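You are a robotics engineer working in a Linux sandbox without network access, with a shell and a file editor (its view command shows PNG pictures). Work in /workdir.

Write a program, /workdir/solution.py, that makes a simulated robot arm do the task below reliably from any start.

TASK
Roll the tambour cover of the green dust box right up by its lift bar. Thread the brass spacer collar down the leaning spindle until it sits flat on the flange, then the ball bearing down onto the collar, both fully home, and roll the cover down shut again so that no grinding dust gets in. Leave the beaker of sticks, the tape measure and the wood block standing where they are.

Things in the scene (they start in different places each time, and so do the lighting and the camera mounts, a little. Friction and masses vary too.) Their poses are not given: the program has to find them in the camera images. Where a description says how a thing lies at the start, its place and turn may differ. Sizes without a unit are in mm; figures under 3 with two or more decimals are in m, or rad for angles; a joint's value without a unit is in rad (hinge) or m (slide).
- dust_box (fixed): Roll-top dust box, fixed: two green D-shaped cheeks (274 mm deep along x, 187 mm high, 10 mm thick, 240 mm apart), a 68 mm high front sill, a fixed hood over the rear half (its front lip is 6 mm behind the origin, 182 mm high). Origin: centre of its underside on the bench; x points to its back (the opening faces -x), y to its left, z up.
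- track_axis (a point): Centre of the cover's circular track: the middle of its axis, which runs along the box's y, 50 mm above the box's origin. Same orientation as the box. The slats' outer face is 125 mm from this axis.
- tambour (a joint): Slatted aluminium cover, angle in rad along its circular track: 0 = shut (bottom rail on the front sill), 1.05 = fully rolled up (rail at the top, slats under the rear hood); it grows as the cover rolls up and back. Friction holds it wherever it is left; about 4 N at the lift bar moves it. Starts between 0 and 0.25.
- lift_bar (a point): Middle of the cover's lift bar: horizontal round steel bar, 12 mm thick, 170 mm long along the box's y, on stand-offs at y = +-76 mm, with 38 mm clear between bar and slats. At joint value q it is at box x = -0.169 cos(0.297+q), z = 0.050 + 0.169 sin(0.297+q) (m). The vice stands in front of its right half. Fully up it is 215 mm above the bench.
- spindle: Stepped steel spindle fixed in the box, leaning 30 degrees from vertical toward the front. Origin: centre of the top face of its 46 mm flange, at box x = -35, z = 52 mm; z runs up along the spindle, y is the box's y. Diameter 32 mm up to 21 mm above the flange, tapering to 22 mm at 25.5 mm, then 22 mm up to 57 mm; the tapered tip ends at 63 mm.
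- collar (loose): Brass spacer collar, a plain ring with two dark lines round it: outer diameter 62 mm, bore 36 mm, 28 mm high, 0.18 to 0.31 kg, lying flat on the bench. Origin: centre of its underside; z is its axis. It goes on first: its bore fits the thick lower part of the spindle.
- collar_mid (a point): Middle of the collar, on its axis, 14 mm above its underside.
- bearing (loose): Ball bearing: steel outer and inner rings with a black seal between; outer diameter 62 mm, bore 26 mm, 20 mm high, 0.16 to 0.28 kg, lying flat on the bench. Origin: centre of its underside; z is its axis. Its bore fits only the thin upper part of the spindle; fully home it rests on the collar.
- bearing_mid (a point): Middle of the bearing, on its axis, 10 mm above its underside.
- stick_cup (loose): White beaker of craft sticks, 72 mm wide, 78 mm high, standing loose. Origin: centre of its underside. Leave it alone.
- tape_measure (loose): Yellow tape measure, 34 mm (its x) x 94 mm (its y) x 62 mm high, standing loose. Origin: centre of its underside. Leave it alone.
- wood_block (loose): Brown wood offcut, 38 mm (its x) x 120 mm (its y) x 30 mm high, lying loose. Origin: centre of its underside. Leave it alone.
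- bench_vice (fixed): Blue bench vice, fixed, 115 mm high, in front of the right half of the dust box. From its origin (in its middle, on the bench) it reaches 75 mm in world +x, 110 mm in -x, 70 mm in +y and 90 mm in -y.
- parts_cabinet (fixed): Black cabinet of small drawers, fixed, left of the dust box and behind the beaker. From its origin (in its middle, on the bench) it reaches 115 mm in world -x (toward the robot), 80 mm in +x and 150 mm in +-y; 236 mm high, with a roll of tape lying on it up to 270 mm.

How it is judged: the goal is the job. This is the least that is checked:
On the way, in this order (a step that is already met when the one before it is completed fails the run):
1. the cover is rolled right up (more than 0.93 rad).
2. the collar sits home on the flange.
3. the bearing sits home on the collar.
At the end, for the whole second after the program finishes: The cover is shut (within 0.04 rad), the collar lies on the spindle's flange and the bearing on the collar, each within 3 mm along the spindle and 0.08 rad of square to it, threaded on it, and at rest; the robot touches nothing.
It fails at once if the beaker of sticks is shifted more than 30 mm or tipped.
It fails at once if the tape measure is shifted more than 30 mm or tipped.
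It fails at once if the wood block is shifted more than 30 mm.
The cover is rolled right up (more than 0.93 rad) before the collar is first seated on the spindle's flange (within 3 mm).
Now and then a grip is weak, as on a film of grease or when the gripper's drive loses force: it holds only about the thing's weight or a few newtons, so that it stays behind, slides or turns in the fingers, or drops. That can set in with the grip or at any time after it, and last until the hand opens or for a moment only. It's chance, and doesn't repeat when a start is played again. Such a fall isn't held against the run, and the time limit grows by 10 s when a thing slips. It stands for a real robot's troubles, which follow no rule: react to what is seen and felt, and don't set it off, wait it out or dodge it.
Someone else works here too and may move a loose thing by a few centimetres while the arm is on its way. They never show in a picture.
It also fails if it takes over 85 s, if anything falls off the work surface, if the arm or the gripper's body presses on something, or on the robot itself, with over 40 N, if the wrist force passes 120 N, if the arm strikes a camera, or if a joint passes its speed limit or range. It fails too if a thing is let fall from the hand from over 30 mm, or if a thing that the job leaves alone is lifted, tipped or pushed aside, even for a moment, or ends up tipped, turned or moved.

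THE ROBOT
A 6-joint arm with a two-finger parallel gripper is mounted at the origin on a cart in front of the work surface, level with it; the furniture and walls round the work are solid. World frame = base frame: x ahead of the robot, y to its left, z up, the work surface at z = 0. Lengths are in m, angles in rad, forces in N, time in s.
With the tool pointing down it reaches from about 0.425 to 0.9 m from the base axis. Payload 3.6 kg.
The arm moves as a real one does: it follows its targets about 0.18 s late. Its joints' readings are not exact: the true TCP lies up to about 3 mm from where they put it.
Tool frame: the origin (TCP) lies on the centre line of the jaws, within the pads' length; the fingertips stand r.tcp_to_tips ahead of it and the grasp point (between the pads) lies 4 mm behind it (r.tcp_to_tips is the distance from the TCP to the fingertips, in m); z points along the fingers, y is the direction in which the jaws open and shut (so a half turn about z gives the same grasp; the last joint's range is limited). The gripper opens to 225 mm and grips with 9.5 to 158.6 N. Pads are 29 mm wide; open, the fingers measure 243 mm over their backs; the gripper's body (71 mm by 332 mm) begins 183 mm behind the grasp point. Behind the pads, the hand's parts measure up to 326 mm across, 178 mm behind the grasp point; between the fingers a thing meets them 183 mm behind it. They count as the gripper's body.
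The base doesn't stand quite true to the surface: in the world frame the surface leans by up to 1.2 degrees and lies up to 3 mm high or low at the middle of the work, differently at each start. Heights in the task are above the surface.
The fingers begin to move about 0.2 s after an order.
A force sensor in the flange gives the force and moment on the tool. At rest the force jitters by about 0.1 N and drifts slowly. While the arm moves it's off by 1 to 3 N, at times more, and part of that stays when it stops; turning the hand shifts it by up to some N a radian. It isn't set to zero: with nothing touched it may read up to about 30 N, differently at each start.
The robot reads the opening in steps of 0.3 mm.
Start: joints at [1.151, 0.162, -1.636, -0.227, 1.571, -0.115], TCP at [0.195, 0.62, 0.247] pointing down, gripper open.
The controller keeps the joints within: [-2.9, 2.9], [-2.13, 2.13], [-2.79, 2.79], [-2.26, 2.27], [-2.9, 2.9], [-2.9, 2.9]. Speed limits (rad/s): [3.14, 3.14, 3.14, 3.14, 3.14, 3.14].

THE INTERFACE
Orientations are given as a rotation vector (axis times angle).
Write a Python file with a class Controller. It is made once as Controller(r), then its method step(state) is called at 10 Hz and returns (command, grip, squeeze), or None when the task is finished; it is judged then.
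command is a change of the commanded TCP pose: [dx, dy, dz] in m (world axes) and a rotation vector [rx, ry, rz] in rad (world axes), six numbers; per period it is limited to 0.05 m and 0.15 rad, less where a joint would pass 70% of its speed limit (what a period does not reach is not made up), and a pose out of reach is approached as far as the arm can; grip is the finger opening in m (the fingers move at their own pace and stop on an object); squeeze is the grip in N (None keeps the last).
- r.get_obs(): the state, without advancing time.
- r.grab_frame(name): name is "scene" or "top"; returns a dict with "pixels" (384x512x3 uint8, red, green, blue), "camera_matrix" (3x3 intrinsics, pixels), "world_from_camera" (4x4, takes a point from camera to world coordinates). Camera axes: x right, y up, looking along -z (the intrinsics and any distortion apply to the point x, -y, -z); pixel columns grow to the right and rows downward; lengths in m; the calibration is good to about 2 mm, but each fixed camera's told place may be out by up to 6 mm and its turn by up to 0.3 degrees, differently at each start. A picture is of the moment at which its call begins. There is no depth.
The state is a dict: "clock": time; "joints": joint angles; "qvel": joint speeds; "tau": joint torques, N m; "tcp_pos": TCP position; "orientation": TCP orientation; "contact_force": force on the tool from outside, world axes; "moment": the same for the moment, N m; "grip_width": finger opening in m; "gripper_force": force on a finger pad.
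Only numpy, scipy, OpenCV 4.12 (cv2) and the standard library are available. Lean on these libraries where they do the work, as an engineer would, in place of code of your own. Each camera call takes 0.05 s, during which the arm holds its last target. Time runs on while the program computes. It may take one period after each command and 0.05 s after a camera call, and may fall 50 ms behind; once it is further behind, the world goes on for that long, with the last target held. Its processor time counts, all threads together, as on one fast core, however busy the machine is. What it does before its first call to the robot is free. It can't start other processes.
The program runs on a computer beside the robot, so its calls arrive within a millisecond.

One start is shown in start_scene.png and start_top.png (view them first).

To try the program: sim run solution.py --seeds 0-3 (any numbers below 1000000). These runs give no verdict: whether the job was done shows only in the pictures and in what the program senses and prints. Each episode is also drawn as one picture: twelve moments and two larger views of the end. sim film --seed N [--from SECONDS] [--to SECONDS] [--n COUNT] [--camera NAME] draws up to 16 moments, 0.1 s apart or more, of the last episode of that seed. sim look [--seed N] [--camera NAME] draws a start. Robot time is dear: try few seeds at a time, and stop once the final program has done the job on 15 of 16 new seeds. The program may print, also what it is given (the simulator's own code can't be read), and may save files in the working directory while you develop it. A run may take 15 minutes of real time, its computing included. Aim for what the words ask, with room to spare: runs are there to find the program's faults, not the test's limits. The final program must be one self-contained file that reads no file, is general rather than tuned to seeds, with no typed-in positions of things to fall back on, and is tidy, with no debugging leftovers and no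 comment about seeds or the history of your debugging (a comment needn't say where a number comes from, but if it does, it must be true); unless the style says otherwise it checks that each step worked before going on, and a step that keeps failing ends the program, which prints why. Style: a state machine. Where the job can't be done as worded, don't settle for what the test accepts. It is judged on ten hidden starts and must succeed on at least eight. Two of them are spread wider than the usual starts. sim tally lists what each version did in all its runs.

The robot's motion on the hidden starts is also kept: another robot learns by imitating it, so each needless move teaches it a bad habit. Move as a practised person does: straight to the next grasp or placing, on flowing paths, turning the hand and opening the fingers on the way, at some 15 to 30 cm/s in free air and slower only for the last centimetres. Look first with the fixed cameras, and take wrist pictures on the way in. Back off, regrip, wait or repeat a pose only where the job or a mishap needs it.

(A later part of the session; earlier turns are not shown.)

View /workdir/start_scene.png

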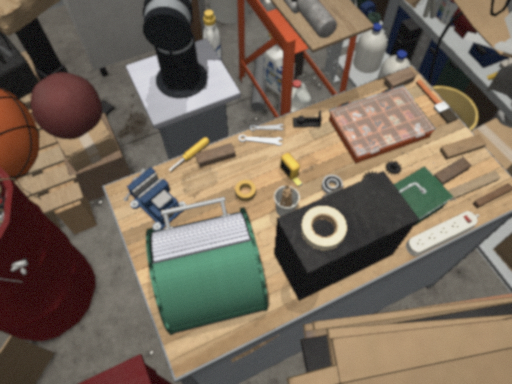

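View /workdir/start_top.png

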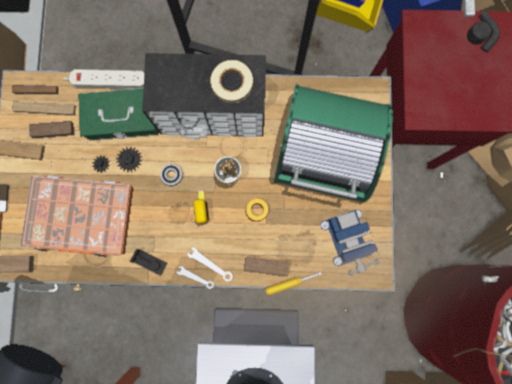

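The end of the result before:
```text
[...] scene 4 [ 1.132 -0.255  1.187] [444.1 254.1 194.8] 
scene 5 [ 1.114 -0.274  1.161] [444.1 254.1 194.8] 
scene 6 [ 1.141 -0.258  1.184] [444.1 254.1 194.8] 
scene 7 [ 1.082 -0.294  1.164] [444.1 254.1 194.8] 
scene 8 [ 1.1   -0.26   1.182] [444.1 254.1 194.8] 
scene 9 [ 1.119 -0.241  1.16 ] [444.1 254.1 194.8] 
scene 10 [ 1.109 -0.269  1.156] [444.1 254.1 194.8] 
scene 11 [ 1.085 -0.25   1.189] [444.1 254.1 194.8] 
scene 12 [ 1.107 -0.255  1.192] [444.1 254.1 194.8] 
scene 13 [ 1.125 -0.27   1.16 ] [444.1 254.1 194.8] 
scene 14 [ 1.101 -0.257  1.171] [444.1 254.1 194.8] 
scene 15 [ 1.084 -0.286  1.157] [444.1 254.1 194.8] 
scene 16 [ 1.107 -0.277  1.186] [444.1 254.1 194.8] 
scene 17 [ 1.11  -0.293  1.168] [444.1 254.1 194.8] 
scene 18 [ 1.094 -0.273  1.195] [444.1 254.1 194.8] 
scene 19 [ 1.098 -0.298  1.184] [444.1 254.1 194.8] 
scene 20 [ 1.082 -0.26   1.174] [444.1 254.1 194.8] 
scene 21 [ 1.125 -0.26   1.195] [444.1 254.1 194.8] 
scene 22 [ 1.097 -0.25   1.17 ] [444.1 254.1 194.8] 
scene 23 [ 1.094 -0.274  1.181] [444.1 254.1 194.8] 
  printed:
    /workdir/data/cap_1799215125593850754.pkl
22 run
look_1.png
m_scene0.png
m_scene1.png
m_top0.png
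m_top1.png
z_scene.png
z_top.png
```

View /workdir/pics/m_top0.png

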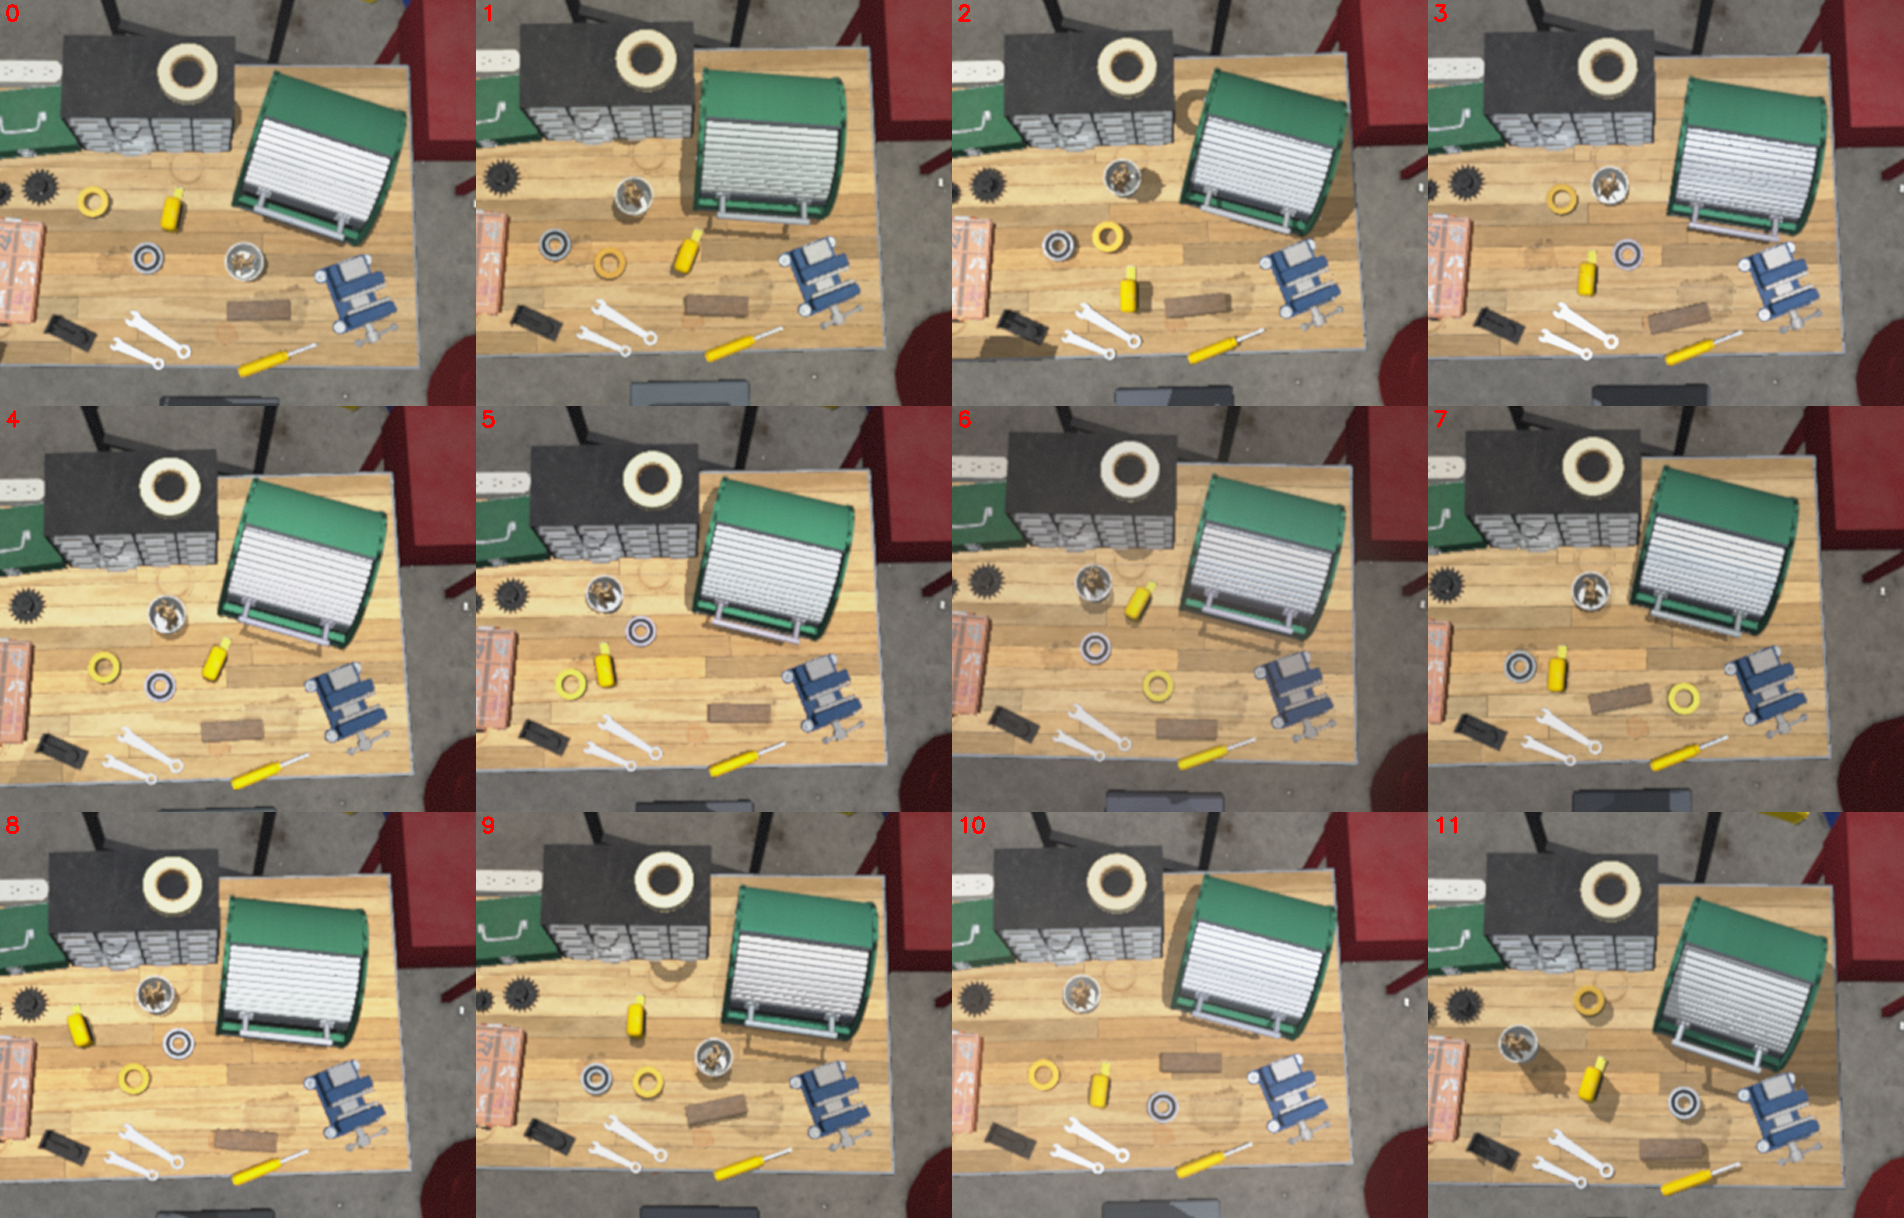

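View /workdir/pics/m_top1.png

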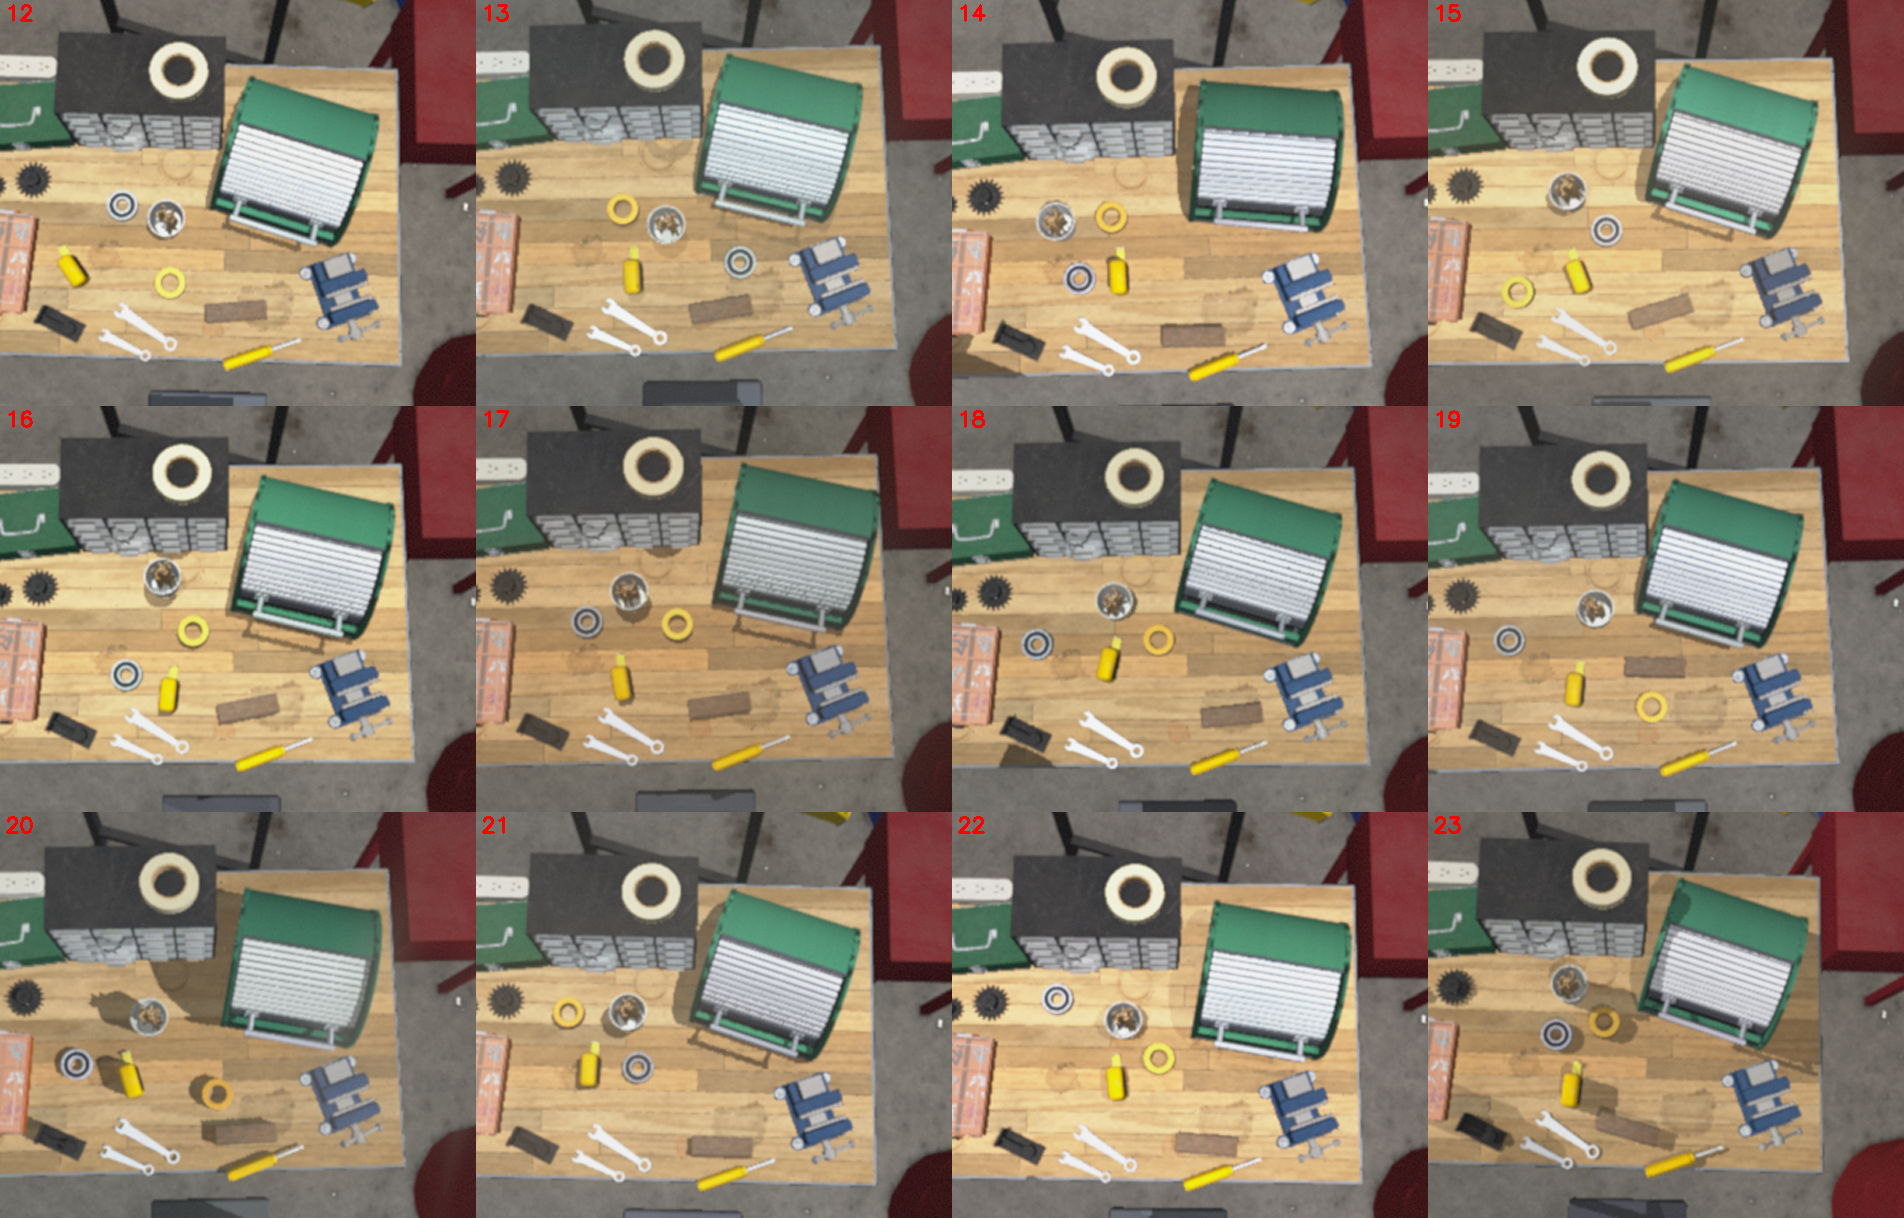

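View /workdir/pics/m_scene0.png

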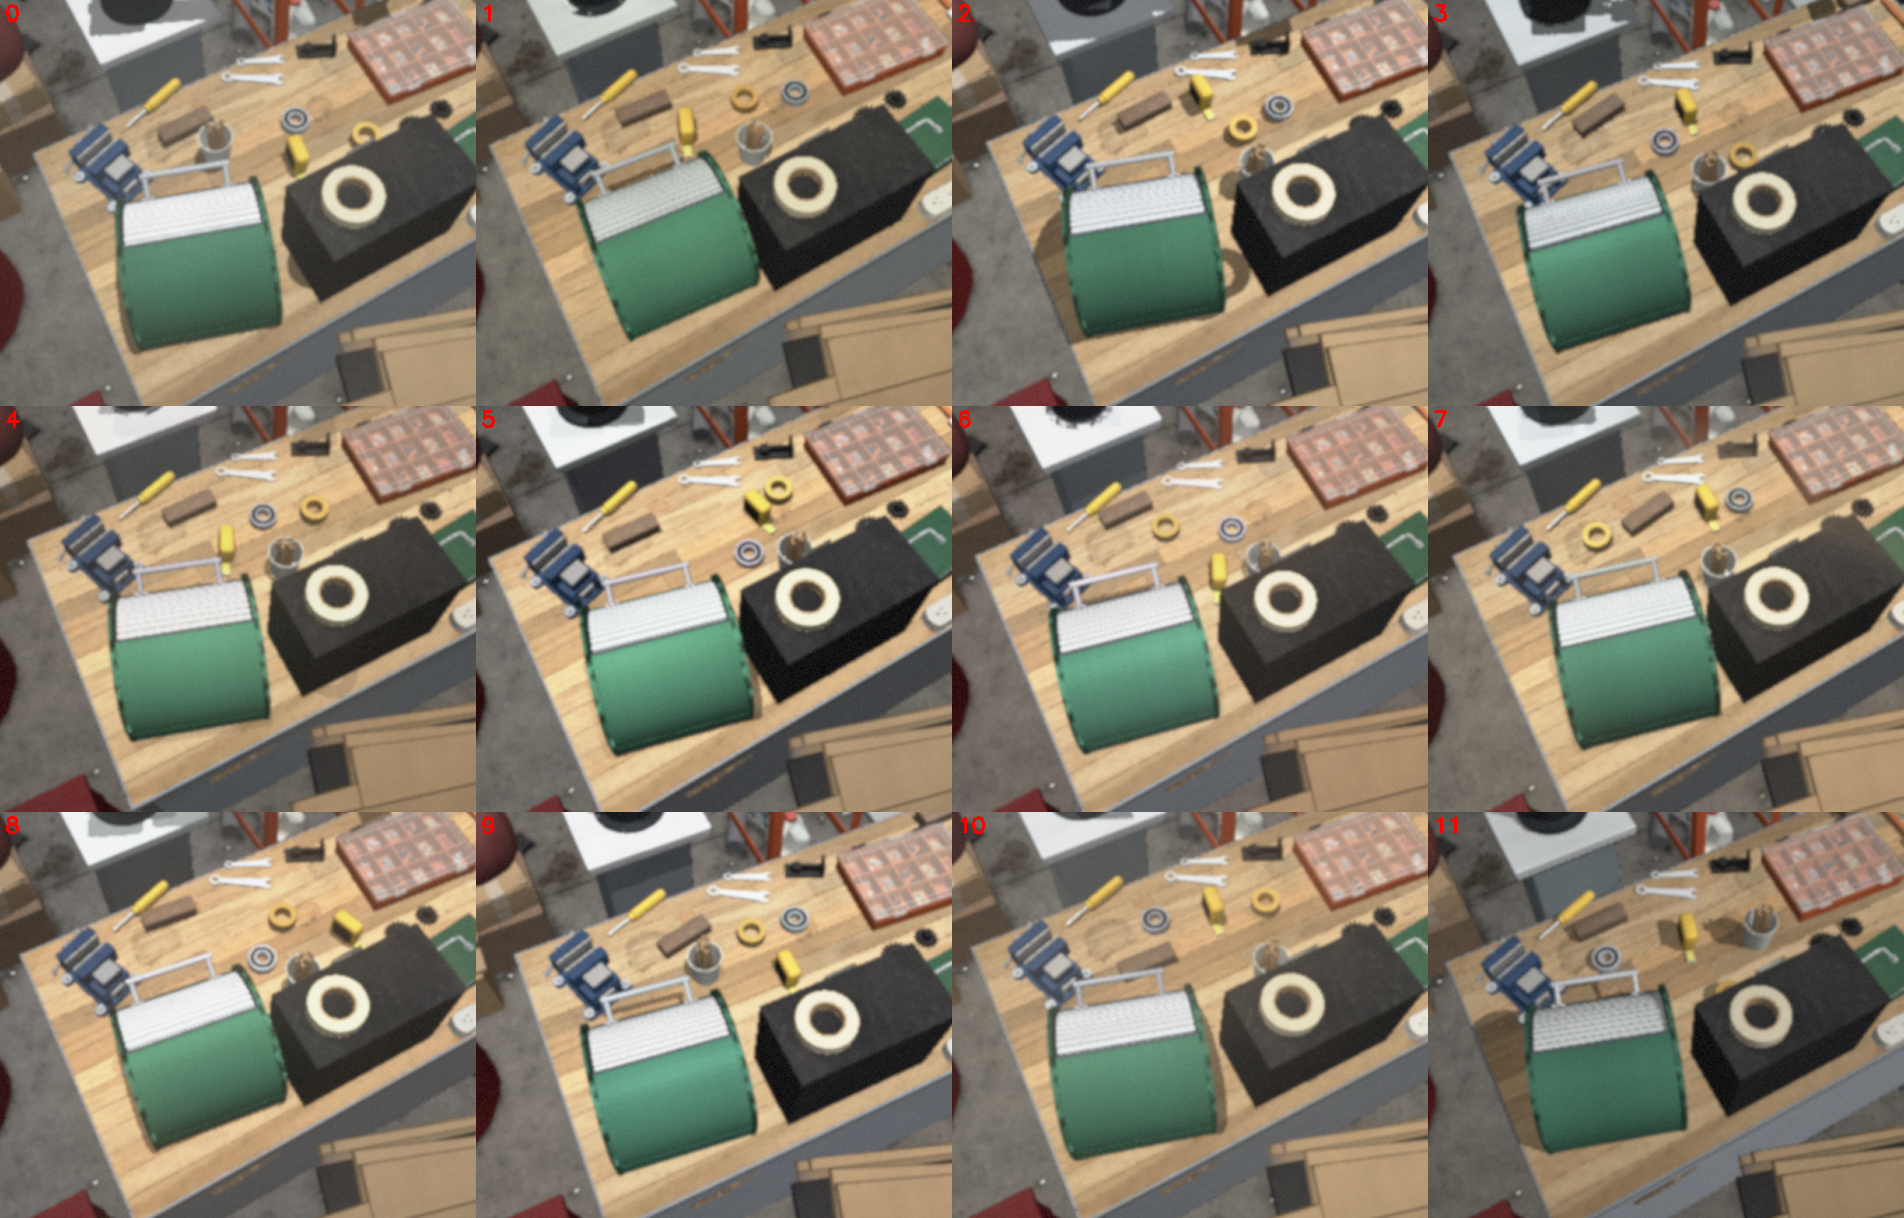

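```bash
cd /workdir; cat > dev/explore.py <<'E'
import numpy as np, pickle
from scipy.spatial.transform import Rotation as R
def tool(az,tilt=0,taz=0):
    y=np.array([np.cos(az),np.sin(az),0]); z=np.array([0,0,-1.])
    return R.from_rotvec(-tilt*np.array([-np.sin(taz),np.cos(taz),0]))*R.from_matrix(np.c_[np.cross(y,z),y,z])
class Controller:
    def __init__(s,r):
        s.r=r; s.g=None; s.log=[]; s.pics=[]; s.grip=.225
    def pic(s,tag):
        for c in ('top','scene'):
            st=s.r.get_obs(); s.pics.append((tag,c,st,s.r.grab_frame(c)))
    def go(s,p,Q,T,pic=None):
        p0,Q0=s.p.copy(),s.Q; n=int(T*10); rv=(Q*Q0.inv()).as_rotvec()
        for i in range(1,n+1):
            u=i/n; u=u*u*(3-2*u)
            if pic and i in pic: s.pic('mov')
            yield p0+(np.array(p)-p0)*u, R.from_rotvec(rv*u)*Q0
    def wait(s,n):
        for i in range(n): yield s.p,s.Q
    def run(s):
        s.grip=.05
        yield from s.go([.48,.1,.25],tool(-.2,.3,-.2),3,pic=(15,20,25))
        yield from s.wait(4); s.pic('a')
        yield from s.go([.47,-.17,.18],tool(-.2,.6,-.2),2,pic=(10,))
        yield from s.wait(5); s.pic('b')
        s.grip=.062
        yield from s.go([.55,-.19,.24],tool(-.2-1.571,.52,-.2),2)
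        yield from s.wait(5); s.pic('c')
        s.grip=.09
        yield from s.go([.45,-.08,.12],tool(-1.571),2)
        yield from s.go([.45,-.08,.025],tool(-1.571),1)
        yield from s.wait(5); s.pic('d')
        f0=s.st['contact_force'][2]
        for i in range(40):
            if s.st['contact_force'][2]-f0>8: break
            yield s.p-[0,0,.0007],s.Q
        yield from s.wait(6)
        yield from s.go([.45,-.08,.06],tool(-1.571),.6)
        s.grip=0
        yield from s.wait(12)
    def step(s,st):
        s.st=st
        if s.g is None:
            s.p=np.array(st['tcp_pos']); s.Q=R.from_rotvec(st['orientation']); s.g=s.run()
        try: p,Q=next(s.g)
        except StopIteration:
            pickle.dump((s.log,s.pics),open('/workdir/data/explore.pkl','wb')); return None
        c=np.r_[p-s.p,(Q*s.Q.inv()).as_rotvec()]; s.p,s.Q=p,Q
        s.log.append((st,p,Q.as_rotvec(),s.grip))
        return c,s.grip,30
E
sim run dev/explore.py --seeds 14; python3 - <<'E'
import pickle,numpy as np,cv2
np.set_printoptions(precision=3,suppress=True,linewidth=220)
log,pics=pickle.load(open('/workdir/data/explore.pkl','rb'))
for i,(st,p,q,g) in enumerate(log):
    if i%3==0 or i>135: print('%.2f'%st['clock'],np.round(p*1e3,1),np.round((st['tcp_pos']-p)*1e3,1),np.round(st['contact_force'],1),np.round(st['moment'],2),np.round(st['joints'],2),'%.4f %.1f'%(st['grip_width'],st['gripper_force']))
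ims=[p[3]['pixels'][:,:,::-1] for p in pics[4:]]
cv2.imwrite('/workdir/pics/e.png',np.vstack([np.hstack(ims[i:i+4]) for i in (0,4,8)]))
E
```

View /workdir/pics/e.png

```text
seed 14: ran (20.4 s)
  peaks (forces smoothed over 0.04 s; joint_speed as a share of its limit): {'wrist_N': 3.85, 'joint_speed': 0.38}
seed 14 drawn, picture: /workdir/pics/film_25_14.png
1 run
0.00 [195.9 618.1 246. ] [-0.9  1.7 -0. ] [ 8.5  6.5 -3.7] [-0.05  0.   -0.13] [ 1.15  0.16 -1.64 -0.23  1.57 -0.12] 0.2249 0.0
0.30 [208.8 594.5 246.2] [-13.2  22.1  -0.6] [ 7.5  7.9 -3.2] [ 0.16  0.15 -0.16] [ 1.15  0.16 -1.64 -0.23  1.57 -0.12] 0.2166 0.0
0.60 [234.2 548.1 246.5] [-22.6  41.3   0.1] [ 7.   7.3 -3.9] [ 0.05  0.11 -0.15] [ 1.12  0.11 -1.7  -0.24  1.55 -0.16] 0.1767 0.0
0.90 [268.8 485.  247. ] [-30.1  56.1   0.5] [ 8.1  8.3 -4.9] [ 0.07  0.2  -0.15] [ 1.06  0.02 -1.8  -0.26  1.53 -0.22] 0.1363 0.0
1.20 [309.1 411.6 247.6] [-35.   65.6   0.6] [ 6.5  6.9 -3.7] [ 0.07  0.31 -0.15] [ 0.97 -0.09 -1.92 -0.29  1.49 -0.33] 0.0958 0.0
1.60 [351.7 333.9 248.2] [-30.7  57.    0.5] [ 8.2  8.1 -4.1] [ 0.33  0.58 -0.12] [ 0.82 -0.22 -2.05 -0.33  1.46 -0.49] 0.0507 0.0
1.90 [393.1 258.4 248.8] [-35.9  67.5   0.4] [ 8.8  5.8 -3.1] [ 0.12  0.59 -0.14] [ 0.69 -0.3  -2.14 -0.38  1.44 -0.64] 0.0501 0.0
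2.30 [430.  191.2 249.3] [-29.9  55.7   0.3] [ 7.7  9.  -2.6] [ 0.3   0.81 -0.12] [ 0.51 -0.38 -2.24 -0.45  1.43 -0.84] 0.0501 0.0
2.60 [458.9 138.5 249.7] [-24.6  45.5   0.6] [ 9.1  7.7 -2.3] [ 0.13  0.84 -0.15] [ 0.35 -0.41 -2.3  -0.53  1.43 -1.01] 0.0501 0.0
3.00 [476.4 106.6 249.9] [-14.7  26.6   1.7] [ 8.5  7.2 -4. ] [ 0.18  0.96 -0.16] [ 0.22 -0.42 -2.34 -0.61  1.46 -1.16] 0.0501 0.0
3.30 [480. 100. 250.] [-3.2  6.   2.9] [ 9.8  6.1 -2.9] [ 0.11  1.   -0.19] [ 0.14 -0.41 -2.35 -0.66  1.47 -1.24] 0.0501 0.0
3.60 [480. 100. 250.] [-0.   0.5  0.9] [ 8.5  6.8 -3.3] [ 0.2   1.03 -0.13] [ 0.13 -0.4  -2.36 -0.67  1.48 -1.26] 0.0501 0.0
4.00 [479.4  83.6 245.7] [ 0.7 15.3  3.9] [ 9.   8.1 -2.6] [ 0.32  1.02 -0.12] [ 0.12 -0.4  -2.36 -0.68  1.48 -1.26] 0.0501 0.0
4.30 [477.8  41.7 234.9] [ 1.6 36.9  8.2] [ 9.2  7.7 -3.3] [ 0.33  1.06 -0.11] [ 0.07 -0.42 -2.41 -0.73  1.49 -1.31] 0.0501 0.0
4.60 [475.7 -14.8 220.2] [ 2.4 50.  12. ] [ 8.8  7.8 -2. ] [ 0.32  1.23 -0.11] [-0.04 -0.45 -2.52 -0.87  1.51 -1.42] 0.0501 0.0
5.00 [473.5 -75.  204.6] [ 2.8 49.9 15.2] [ 8.   7.7 -2.8] [ 0.46  1.41 -0.08] [-0.22 -0.44 -2.66 -1.09  1.58 -1.59] 0.0501 0.0
5.30 [ 471.6 -127.8  190.9] [ 3.7 46.6 16.3] [ 7.2  6.7 -6.1] [ 0.41  1.79 -0.13] [-0.4  -0.37 -2.77 -1.32  1.67 -1.75] 0.0501 0.0
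5.60 [ 470.3 -162.4  182. ] [ 9.4 27.9 24.8] [10.2  5.6 -4.2] [ 0.36  1.78 -0.19] [-0.57 -0.29 -2.79 -1.44  1.76 -1.89] 0.0501 0.0
5.90 [ 470. -170.  180.] [12.7  1.5 25.8] [ 9.1  6.4 -4.6] [ 0.3   1.86 -0.23] [-0.67 -0.22 -2.79 -1.51  1.82 -1.98] 0.0501 0.0
6.20 [ 470. -170.  180.] [13.2 -5.5 23.8] [ 9.4  7.1 -3.5] [ 0.43  1.88 -0.16] [-0.69 -0.2  -2.79 -1.53  1.83 -2.  ] 0.0501 0.0
6.60 [ 472.2 -170.6  181.7] [10.9 -5.2 21.8] [ 8.9  6.9 -3.4] [ 0.43  1.88 -0.14] [-0.69 -0.2  -2.79 -1.53  1.84 -2.  ] 0.0501 0.0
6.90 [ 482.5 -173.1  189.4] [ 3.1 -3.4 15.2] [ 8.1  6.9 -4.7] [ 0.4   1.92 -0.14] [-0.69 -0.2  -2.78 -1.51  1.84 -1.93] 0.0615 0.0
7.20 [ 498.2 -177.   201.1] [-2.  -2.   8.8] [ 8.7  6.6 -5.1] [ 0.38  1.92 -0.19] [-0.67 -0.2  -2.73 -1.46  1.82 -1.7 ] 0.0620 0.0
7.50 [ 516.  -181.5  214.5] [-3.9 -1.8  7.3] [ 7.6  6.1 -2.6] [ 0.34  1.84 -0.24] [-0.65 -0.2  -2.66 -1.38  1.81 -1.38] 0.0620 0.0
7.80 [ 532.7 -185.7  227. ] [-2.6 -2.4 11.3] [ 7.6  7.3 -3.3] [ 0.29  1.8  -0.23] [-0.64 -0.2  -2.58 -1.3   1.81 -1.02] 0.0620 0.0
8.10 [ 545.1 -188.8  236.4] [ 1.1 -3.6 14.5] [ 9.4  7.4 -4.1] [ 0.23  1.83 -0.26] [-0.62 -0.19 -2.51 -1.24  1.81 -0.69] 0.0620 0.0
8.40 [ 550. -190.  240.] [ 7.4 -6.2 19.4] [ 8.4  7.  -3.5] [ 0.17  1.87 -0.26] [-0.62 -0.18 -2.47 -1.2   1.81 -0.46] 0.0620 0.0
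8.70 [ 550. -190.  240.] [12.  -6.9 22.8] [ 9.   7.3 -3.3] [ 0.17  1.9  -0.21] [-0.62 -0.17 -2.45 -1.18  1.81 -0.37] 0.0620 0.0
9.00 [ 549.3 -189.2  239.1] [14.1 -6.6 24.6] [ 8.6  7.3 -4.1] [ 0.17  1.9  -0.21] [-0.61 -0.17 -2.44 -1.18  1.81 -0.36] 0.0620 0.0
9.40 [ 539.6 -178.6  227.5] [ 22.  -15.   31.6] [ 8.2  6.3 -3.7] [ 0.11  1.86 -0.26] [-0.61 -0.17 -2.44 -1.16  1.8  -0.36] 0.0704 0.0
9.70 [ 521.8 -159.   206.2] [ 29.1 -23.   40.4] [ 9.5  7.1 -3.2] [ 0.09  1.68 -0.22] [-0.58 -0.19 -2.42 -1.08  1.78 -0.37] 0.0900 0.0
10.00 [ 500. -135.  180.] [ 32.9 -27.   45. ] [ 9.2  6.5 -3.7] [ 0.02  1.39 -0.24] [-0.54 -0.21 -2.4  -0.94  1.74 -0.38] 0.0900 0.0
10.30 [ 478.2 -111.   153.8] [ 33.  -27.   45.5] [ 9.2  8.1 -4.2] [-0.1   1.01 -0.21] [-0.49 -0.22 -2.36 -0.8   1.69 -0.38] 0.0900 0.0
10.60 [460.4 -91.4 132.5] [ 29.9 -23.4  44.8] [ 8.8  6.6 -3.1] [-0.13  0.62 -0.21] [-0.44 -0.21 -2.32 -0.67  1.65 -0.38] 0.0900 0.0
10.90 [450.7 -80.8 120.9] [ 22.4 -15.5  35.4] [ 8.1  8.5 -2.9] [-0.15  0.29 -0.21] [-0.39 -0.19 -2.3  -0.59  1.62 -0.38] 0.0900 0.0
11.20 [450.  -80.  110.1] [14.5 -7.1 34.9] [ 8.3  7.4 -3.5] [-0.18  0.12 -0.19] [-0.37 -0.17 -2.28 -0.55  1.61 -0.37] 0.0900 0.0
11.50 [450.  -80.   72.5] [15.7 -7.  58.8] [ 7.3  7.8 -2.5] [-0.21  0.11 -0.2 ] [-0.37 -0.14 -2.31 -0.59  1.6  -0.37] 0.0900 0.0
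11.80 [450.  -80.   34.9] [15.6 -6.9 58.4] [ 8.7  7.5 -2.9] [-0.21  0.1  -0.18] [-0.37 -0.06 -2.38 -0.75  1.6  -0.37] 0.0900 0.0
12.10 [450. -80.  25.] [15.2 -6.8 34. ] [ 7.7  7.3 -4.4] [-0.23  0.12 -0.21] [-0.37  0.03 -2.44 -0.89  1.6  -0.37] 0.0900 0.0
12.40 [450. -80.  25.] [14.1 -6.4 24.7] [ 8.   7.4 -3.4] [-0.22  0.14 -0.21] [-0.37  0.05 -2.46 -0.94  1.6  -0.37] 0.0900 0.0
12.80 [450.  -80.   23.6] [13.5 -6.1 25.3] [ 8.6  7.7 -3.2] [-0.21  0.09 -0.2 ] [-0.37  0.05 -2.46 -0.94  1.6  -0.37] 0.0900 0.0
13.10 [450.  -80.   21.5] [13.3 -6.1 25.6] [ 8.3  7.8 -3.1] [-0.23  0.11 -0.21] [-0.37  0.06 -2.47 -0.95  1.6  -0.37] 0.0900 0.0
13.40 [450.  -80.   19.4] [13.4 -6.1 25.6] [ 7.9  7.2 -3.3] [-0.22  0.1  -0.2 ] [-0.37  0.06 -2.47 -0.96  1.6  -0.37] 0.0900 0.0
13.70 [450.  -80.   17.3] [13.4 -6.1 25.6] [ 8.3  7.1 -3.3] [-0.21  0.1  -0.17] [-0.37  0.07 -2.47 -0.97  1.6  -0.37] 0.0900 0.0
14.00 [450.  -80.   15.2] [13.4 -6.1 25.6] [ 8.5  7.4 -3.1] [-0.23  0.11 -0.19] [-0.37  0.08 -2.48 -0.98  1.6  -0.37] 0.0900 0.0
14.30 [450.  -80.   13.1] [13.4 -6.1 25.7] [ 8.5  7.5 -3.5] [-0.23  0.1  -0.19] [-0.37  0.08 -2.48 -0.99  1.6  -0.37] 0.0900 0.0
14.40 [450.  -80.   12.4] [13.3 -6.1 25.6] [ 8.5  7.5 -3.6] [-0.22  0.11 -0.22] [-0.37  0.08 -2.48 -0.99  1.6  -0.37] 0.0900 0.0
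14.50 [450.  -80.   11.7] [13.3 -6.1 25.6] [ 8.1  7.7 -3.4] [-0.2   0.11 -0.2 ] [-0.37  0.09 -2.48 -0.99  1.6  -0.37] 0.0900 0.0
14.60 [450. -80.  11.] [13.4 -6.1 25.6] [ 8.1  7.4 -3.6] [-0.21  0.08 -0.2 ] [-0.37  0.09 -2.48 -1.    1.6  -0.37] 0.0900 0.0
14.70 [450.  -80.   10.3] [13.4 -6.1 25.7] [ 8.2  7.  -3. ] [-0.21  0.11 -0.2 ] [-0.37  0.09 -2.48 -1.    1.6  -0.37] 0.0900 0.0
14.80 [450.  -80.    9.6] [13.4 -6.1 25.6] [ 8.2  7.4 -3.6] [-0.21  0.11 -0.22] [-0.37  0.09 -2.48 -1.    1.6  -0.37] 0.0900 0.0
14.90 [450.  -80.    8.9] [13.3 -6.1 25.6] [ 8.3  7.3 -3.3] [-0.22  0.13 -0.21] [-0.37  0.1  -2.49 -1.01  1.6  -0.37] 0.0900 0.0
15.00 [450.  -80.    8.2] [13.4 -6.1 25.6] [ 8.1  7.1 -3.1] [-0.22  0.1  -0.2 ] [-0.37  0.1  -2.49 -1.01  1.6  -0.37] 0.0900 0.0
15.10 [450.  -80.    7.5] [13.4 -6.1 25.6] [ 8.4  6.9 -3.1] [-0.22  0.09 -0.19] [-0.37  0.1  -2.49 -1.01  1.6  -0.37] 0.0900 0.0
15.20 [450.  -80.    6.8] [13.4 -5.9 25.6] [ 8.   7.4 -3.1] [-0.21  0.11 -0.2 ] [-0.37  0.1  -2.49 -1.02  1.6  -0.37] 0.0900 0.0
15.30 [450.  -80.    6.1] [13.4 -5.9 25.7] [ 8.5  7.5 -3.2] [-0.23  0.09 -0.18] [-0.37  0.11 -2.49 -1.02  1.6  -0.37] 0.0900 0.0
15.40 [450.  -80.    5.4] [13.4 -5.9 25.6] [ 8.1  7.2 -3.2] [-0.22  0.12 -0.2 ] [-0.37  0.11 -2.49 -1.02  1.6  -0.37] 0.0900 0.0
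15.50 [450.  -80.    4.7] [13.4 -5.9 25.7] [ 8.8  7.1 -2.9] [-0.21  0.1  -0.19] [-0.37  0.11 -2.49 -1.03  1.6  -0.37] 0.0900 0.0
15.60 [450. -80.   4.] [13.4 -5.9 25.7] [ 8.2  7.2 -2.9] [-0.22  0.12 -0.19] [-0.37  0.11 -2.49 -1.03  1.6  -0.37] 0.0900 0.0
15.70 [450.  -80.    3.3] [13.4 -5.8 25.6] [ 8.3  7.2 -3. ] [-0.21  0.1  -0.19] [-0.37  0.11 -2.49 -1.03  1.6  -0.37] 0.0900 0.0
15.80 [450.  -80.    2.6] [13.4 -5.8 25.7] [ 8.2  7.5 -3.1] [-0.21  0.1  -0.19] [-0.37  0.12 -2.5  -1.04  1.6  -0.37] 0.0900 0.0
15.90 [450.  -80.    1.9] [13.4 -5.8 25.6] [ 7.9  7.8 -3.3] [-0.19  0.11 -0.21] [-0.37  0.12 -2.5  -1.04  1.6  -0.37] 0.0900 0.0
16.00 [450.  -80.    1.2] [13.4 -5.8 25.6] [ 7.7  7.6 -3.4] [-0.22  0.11 -0.2 ] [-0.37  0.12 -2.5  -1.04  1.6  -0.37] 0.0900 0.0
16.10 [450.  -80.    0.5] [13.4 -5.9 25.6] [ 8.1  7.4 -3.4] [-0.22  0.1  -0.21] [-0.37  0.12 -2.5  -1.05  1.6  -0.37] 0.0900 0.0
16.20 [450.  -80.   -0.2] [13.4 -5.8 25.6] [ 8.5  7.6 -3.2] [-0.22  0.11 -0.2 ] [-0.37  0.13 -2.5  -1.05  1.6  -0.37] 0.0900 0.0
16.30 [450.  -80.   -0.9] [13.4 -5.8 25.6] [ 8.2  7.4 -3.4] [-0.21  0.1  -0.2 ] [-0.37  0.13 -2.5  -1.05  1.6  -0.37] 0.0900 0.0
16.40 [450.  -80.   -1.6] [13.4 -5.9 25.7] [ 8.4  7.2 -3.3] [-0.22  0.13 -0.2 ] [-0.37  0.13 -2.5  -1.06  1.6  -0.37] 0.0900 0.0
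16.50 [450.  -80.   -2.3] [13.4 -5.9 25.6] [ 8.4  7.  -3.3] [-0.21  0.1  -0.2 ] [-0.37  0.13 -2.5  -1.06  1.6  -0.37] 0.0900 0.0
16.60 [450. -80.  -3.] [13.4 -5.9 25.6] [ 8.3  7.6 -3.3] [-0.22  0.12 -0.21] [-0.37  0.14 -2.5  -1.06  1.6  -0.37] 0.0900 0.0
16.70 [450. -80.  -3.] [13.4 -5.9 24.9] [ 8.7  7.4 -3.4] [-0.22  0.1  -0.2 ] [-0.37  0.14 -2.5  -1.07  1.6  -0.37] 0.0900 0.0
16.80 [450. -80.  -3.] [13.4 -5.9 24.3] [ 8.1  7.6 -3.2] [-0.23  0.11 -0.19] [-0.37  0.14 -2.51 -1.07  1.6  -0.37] 0.0900 0.0
16.90 [450. -80.  -3.] [13.4 -5.8 23.9] [ 8.3  6.9 -2.7] [-0.21  0.11 -0.2 ] [-0.37  0.14 -2.51 -1.07  1.6  -0.37] 0.0900 0.0
17.00 [450. -80.  -3.] [13.4 -5.8 23.8] [ 8.4  7.2 -3. ] [-0.24  0.12 -0.21] [-0.37  0.14 -2.51 -1.07  1.6  -0.37] 0.0900 0.0
17.10 [450. -80.  -3.] [13.4 -5.9 23.8] [ 8.3  7.4 -2.8] [-0.2   0.11 -0.2 ] [-0.37  0.14 -2.51 -1.07  1.6  -0.37] 0.0900 0.0
17.20 [450. -80.  -3.] [13.4 -5.9 23.8] [ 8.4  7.3 -3. ] [-0.21  0.1  -0.2 ] [-0.37  0.14 -2.51 -1.07  1.6  -0.37] 0.0900 0.0
17.30 [450.  -80.    1.7] [13.4 -5.9 19.1] [ 8.3  7.3 -3.2] [-0.22  0.09 -0.19] [-0.37  0.14 -2.51 -1.07  1.6  -0.37] 0.0900 0.0
17.40 [450.  -80.   13.3] [13.4 -5.8  7.4] [ 8.4  7.3 -3.1] [-0.21  0.11 -0.21] [-0.37  0.14 -2.51 -1.07  1.6  -0.37] 0.0900 0.0
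17.50 [450.  -80.   28.5] [11.5 -5.1 -7.4] [ 9.7  6.9 -4.3] [-0.28 -0.09 -0.24] [-0.37  0.14 -2.51 -1.06  1.6  -0.37] 0.0900 0.0
17.60 [450.  -80.   43.7] [  8.5  -4.  -17.2] [ 6.6  7.8 -6.2] [-0.23  0.12 -0.17] [-0.37  0.11 -2.5  -1.02  1.6  -0.37] 0.0900 0.0
17.70 [450.  -80.   55.3] [  9.   -4.1 -17.1] [ 7.9  8.1 -4.1] [-0.26  0.08 -0.19] [-0.37  0.07 -2.48 -0.97  1.6  -0.37] 0.0900 0.0
17.80 [450. -80.  60.] [ 9.5 -4.3 -8. ] [ 7.   7.7 -3.8] [-0.24  0.07 -0.2 ] [-0.37  0.03 -2.46 -0.91  1.6  -0.37] 0.0900 0.0
17.90 [450. -80.  60.] [ 9.8 -4.5  4.6] [ 6.9  8.  -2.2] [-0.24  0.07 -0.19] [-0.37 -0.   -2.44 -0.85  1.6  -0.37] 0.0900 0.0
18.00 [450. -80.  60.] [10.  -4.5 13. ] [ 8.4  7.3 -2.6] [-0.23  0.1  -0.21] [-0.37 -0.02 -2.42 -0.81  1.6  -0.37] 0.0900 0.0
18.10 [450. -80.  60.] [10.5 -4.7 17.7] [ 9.2  7.1 -3.8] [-0.25  0.09 -0.2 ] [-0.37 -0.03 -2.41 -0.8   1.6  -0.37] 0.0900 0.0
18.20 [450. -80.  60.] [11.5 -5.1 20.5] [ 8.3  7.8 -3.4] [-0.19  0.06 -0.19] [-0.37 -0.04 -2.41 -0.79  1.6  -0.37] 0.0817 0.0
18.30 [450. -80.  60.] [12.2 -5.4 21.9] [ 7.8  7.4 -3.6] [-0.22  0.07 -0.19] [-0.37 -0.04 -2.41 -0.79  1.6  -0.37] 0.0687 0.0
18.40 [450. -80.  60.] [12.7 -5.6 22.8] [ 8.4  7.6 -4.2] [-0.23  0.08 -0.19] [-0.37 -0.04 -2.4  -0.78  1.6  -0.37] 0.0554 0.0
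18.50 [450. -80.  60.] [13.1 -5.7 23.3] [ 8.5  7.8 -3.8] [-0.22  0.08 -0.21] [-0.37 -0.04 -2.4  -0.78  1.6  -0.37] 0.0418 0.0
18.60 [450. -80.  60.] [13.2 -5.8 23.5] [ 8.4  7.6 -4. ] [-0.23  0.09 -0.21] [-0.37 -0.04 -2.4  -0.78  1.6  -0.37] 0.0283 0.0
18.70 [450. -80.  60.] [13.3 -5.8 23.6] [ 8.3  7.5 -3.9] [-0.21  0.1  -0.2 ] [-0.37 -0.04 -2.4  -0.78  1.6  -0.37] 0.0150 0.0
18.80 [450. -80.  60.] [13.3 -5.8 23.7] [ 8.3  7.3 -4. ] [-0.24  0.1  -0.19] [-0.37 -0.04 -2.4  -0.78  1.6  -0.37] 0.0028 0.0
18.90 [450. -80.  60.] [13.4 -5.8 23.7] [ 8.3  7.3 -3.9] [-0.22  0.09 -0.2 ] [-0.37 -0.04 -2.4  -0.78  1.6  -0.37] 0.0006 0.0
19.00 [450. -80.  60.] [13.4 -5.8 23.8] [ 8.3  7.4 -4.2] [-0.23  0.12 -0.21] [-0.37 -0.04 -2.4  -0.78  1.6  -0.37] 0.0006 0.0
```

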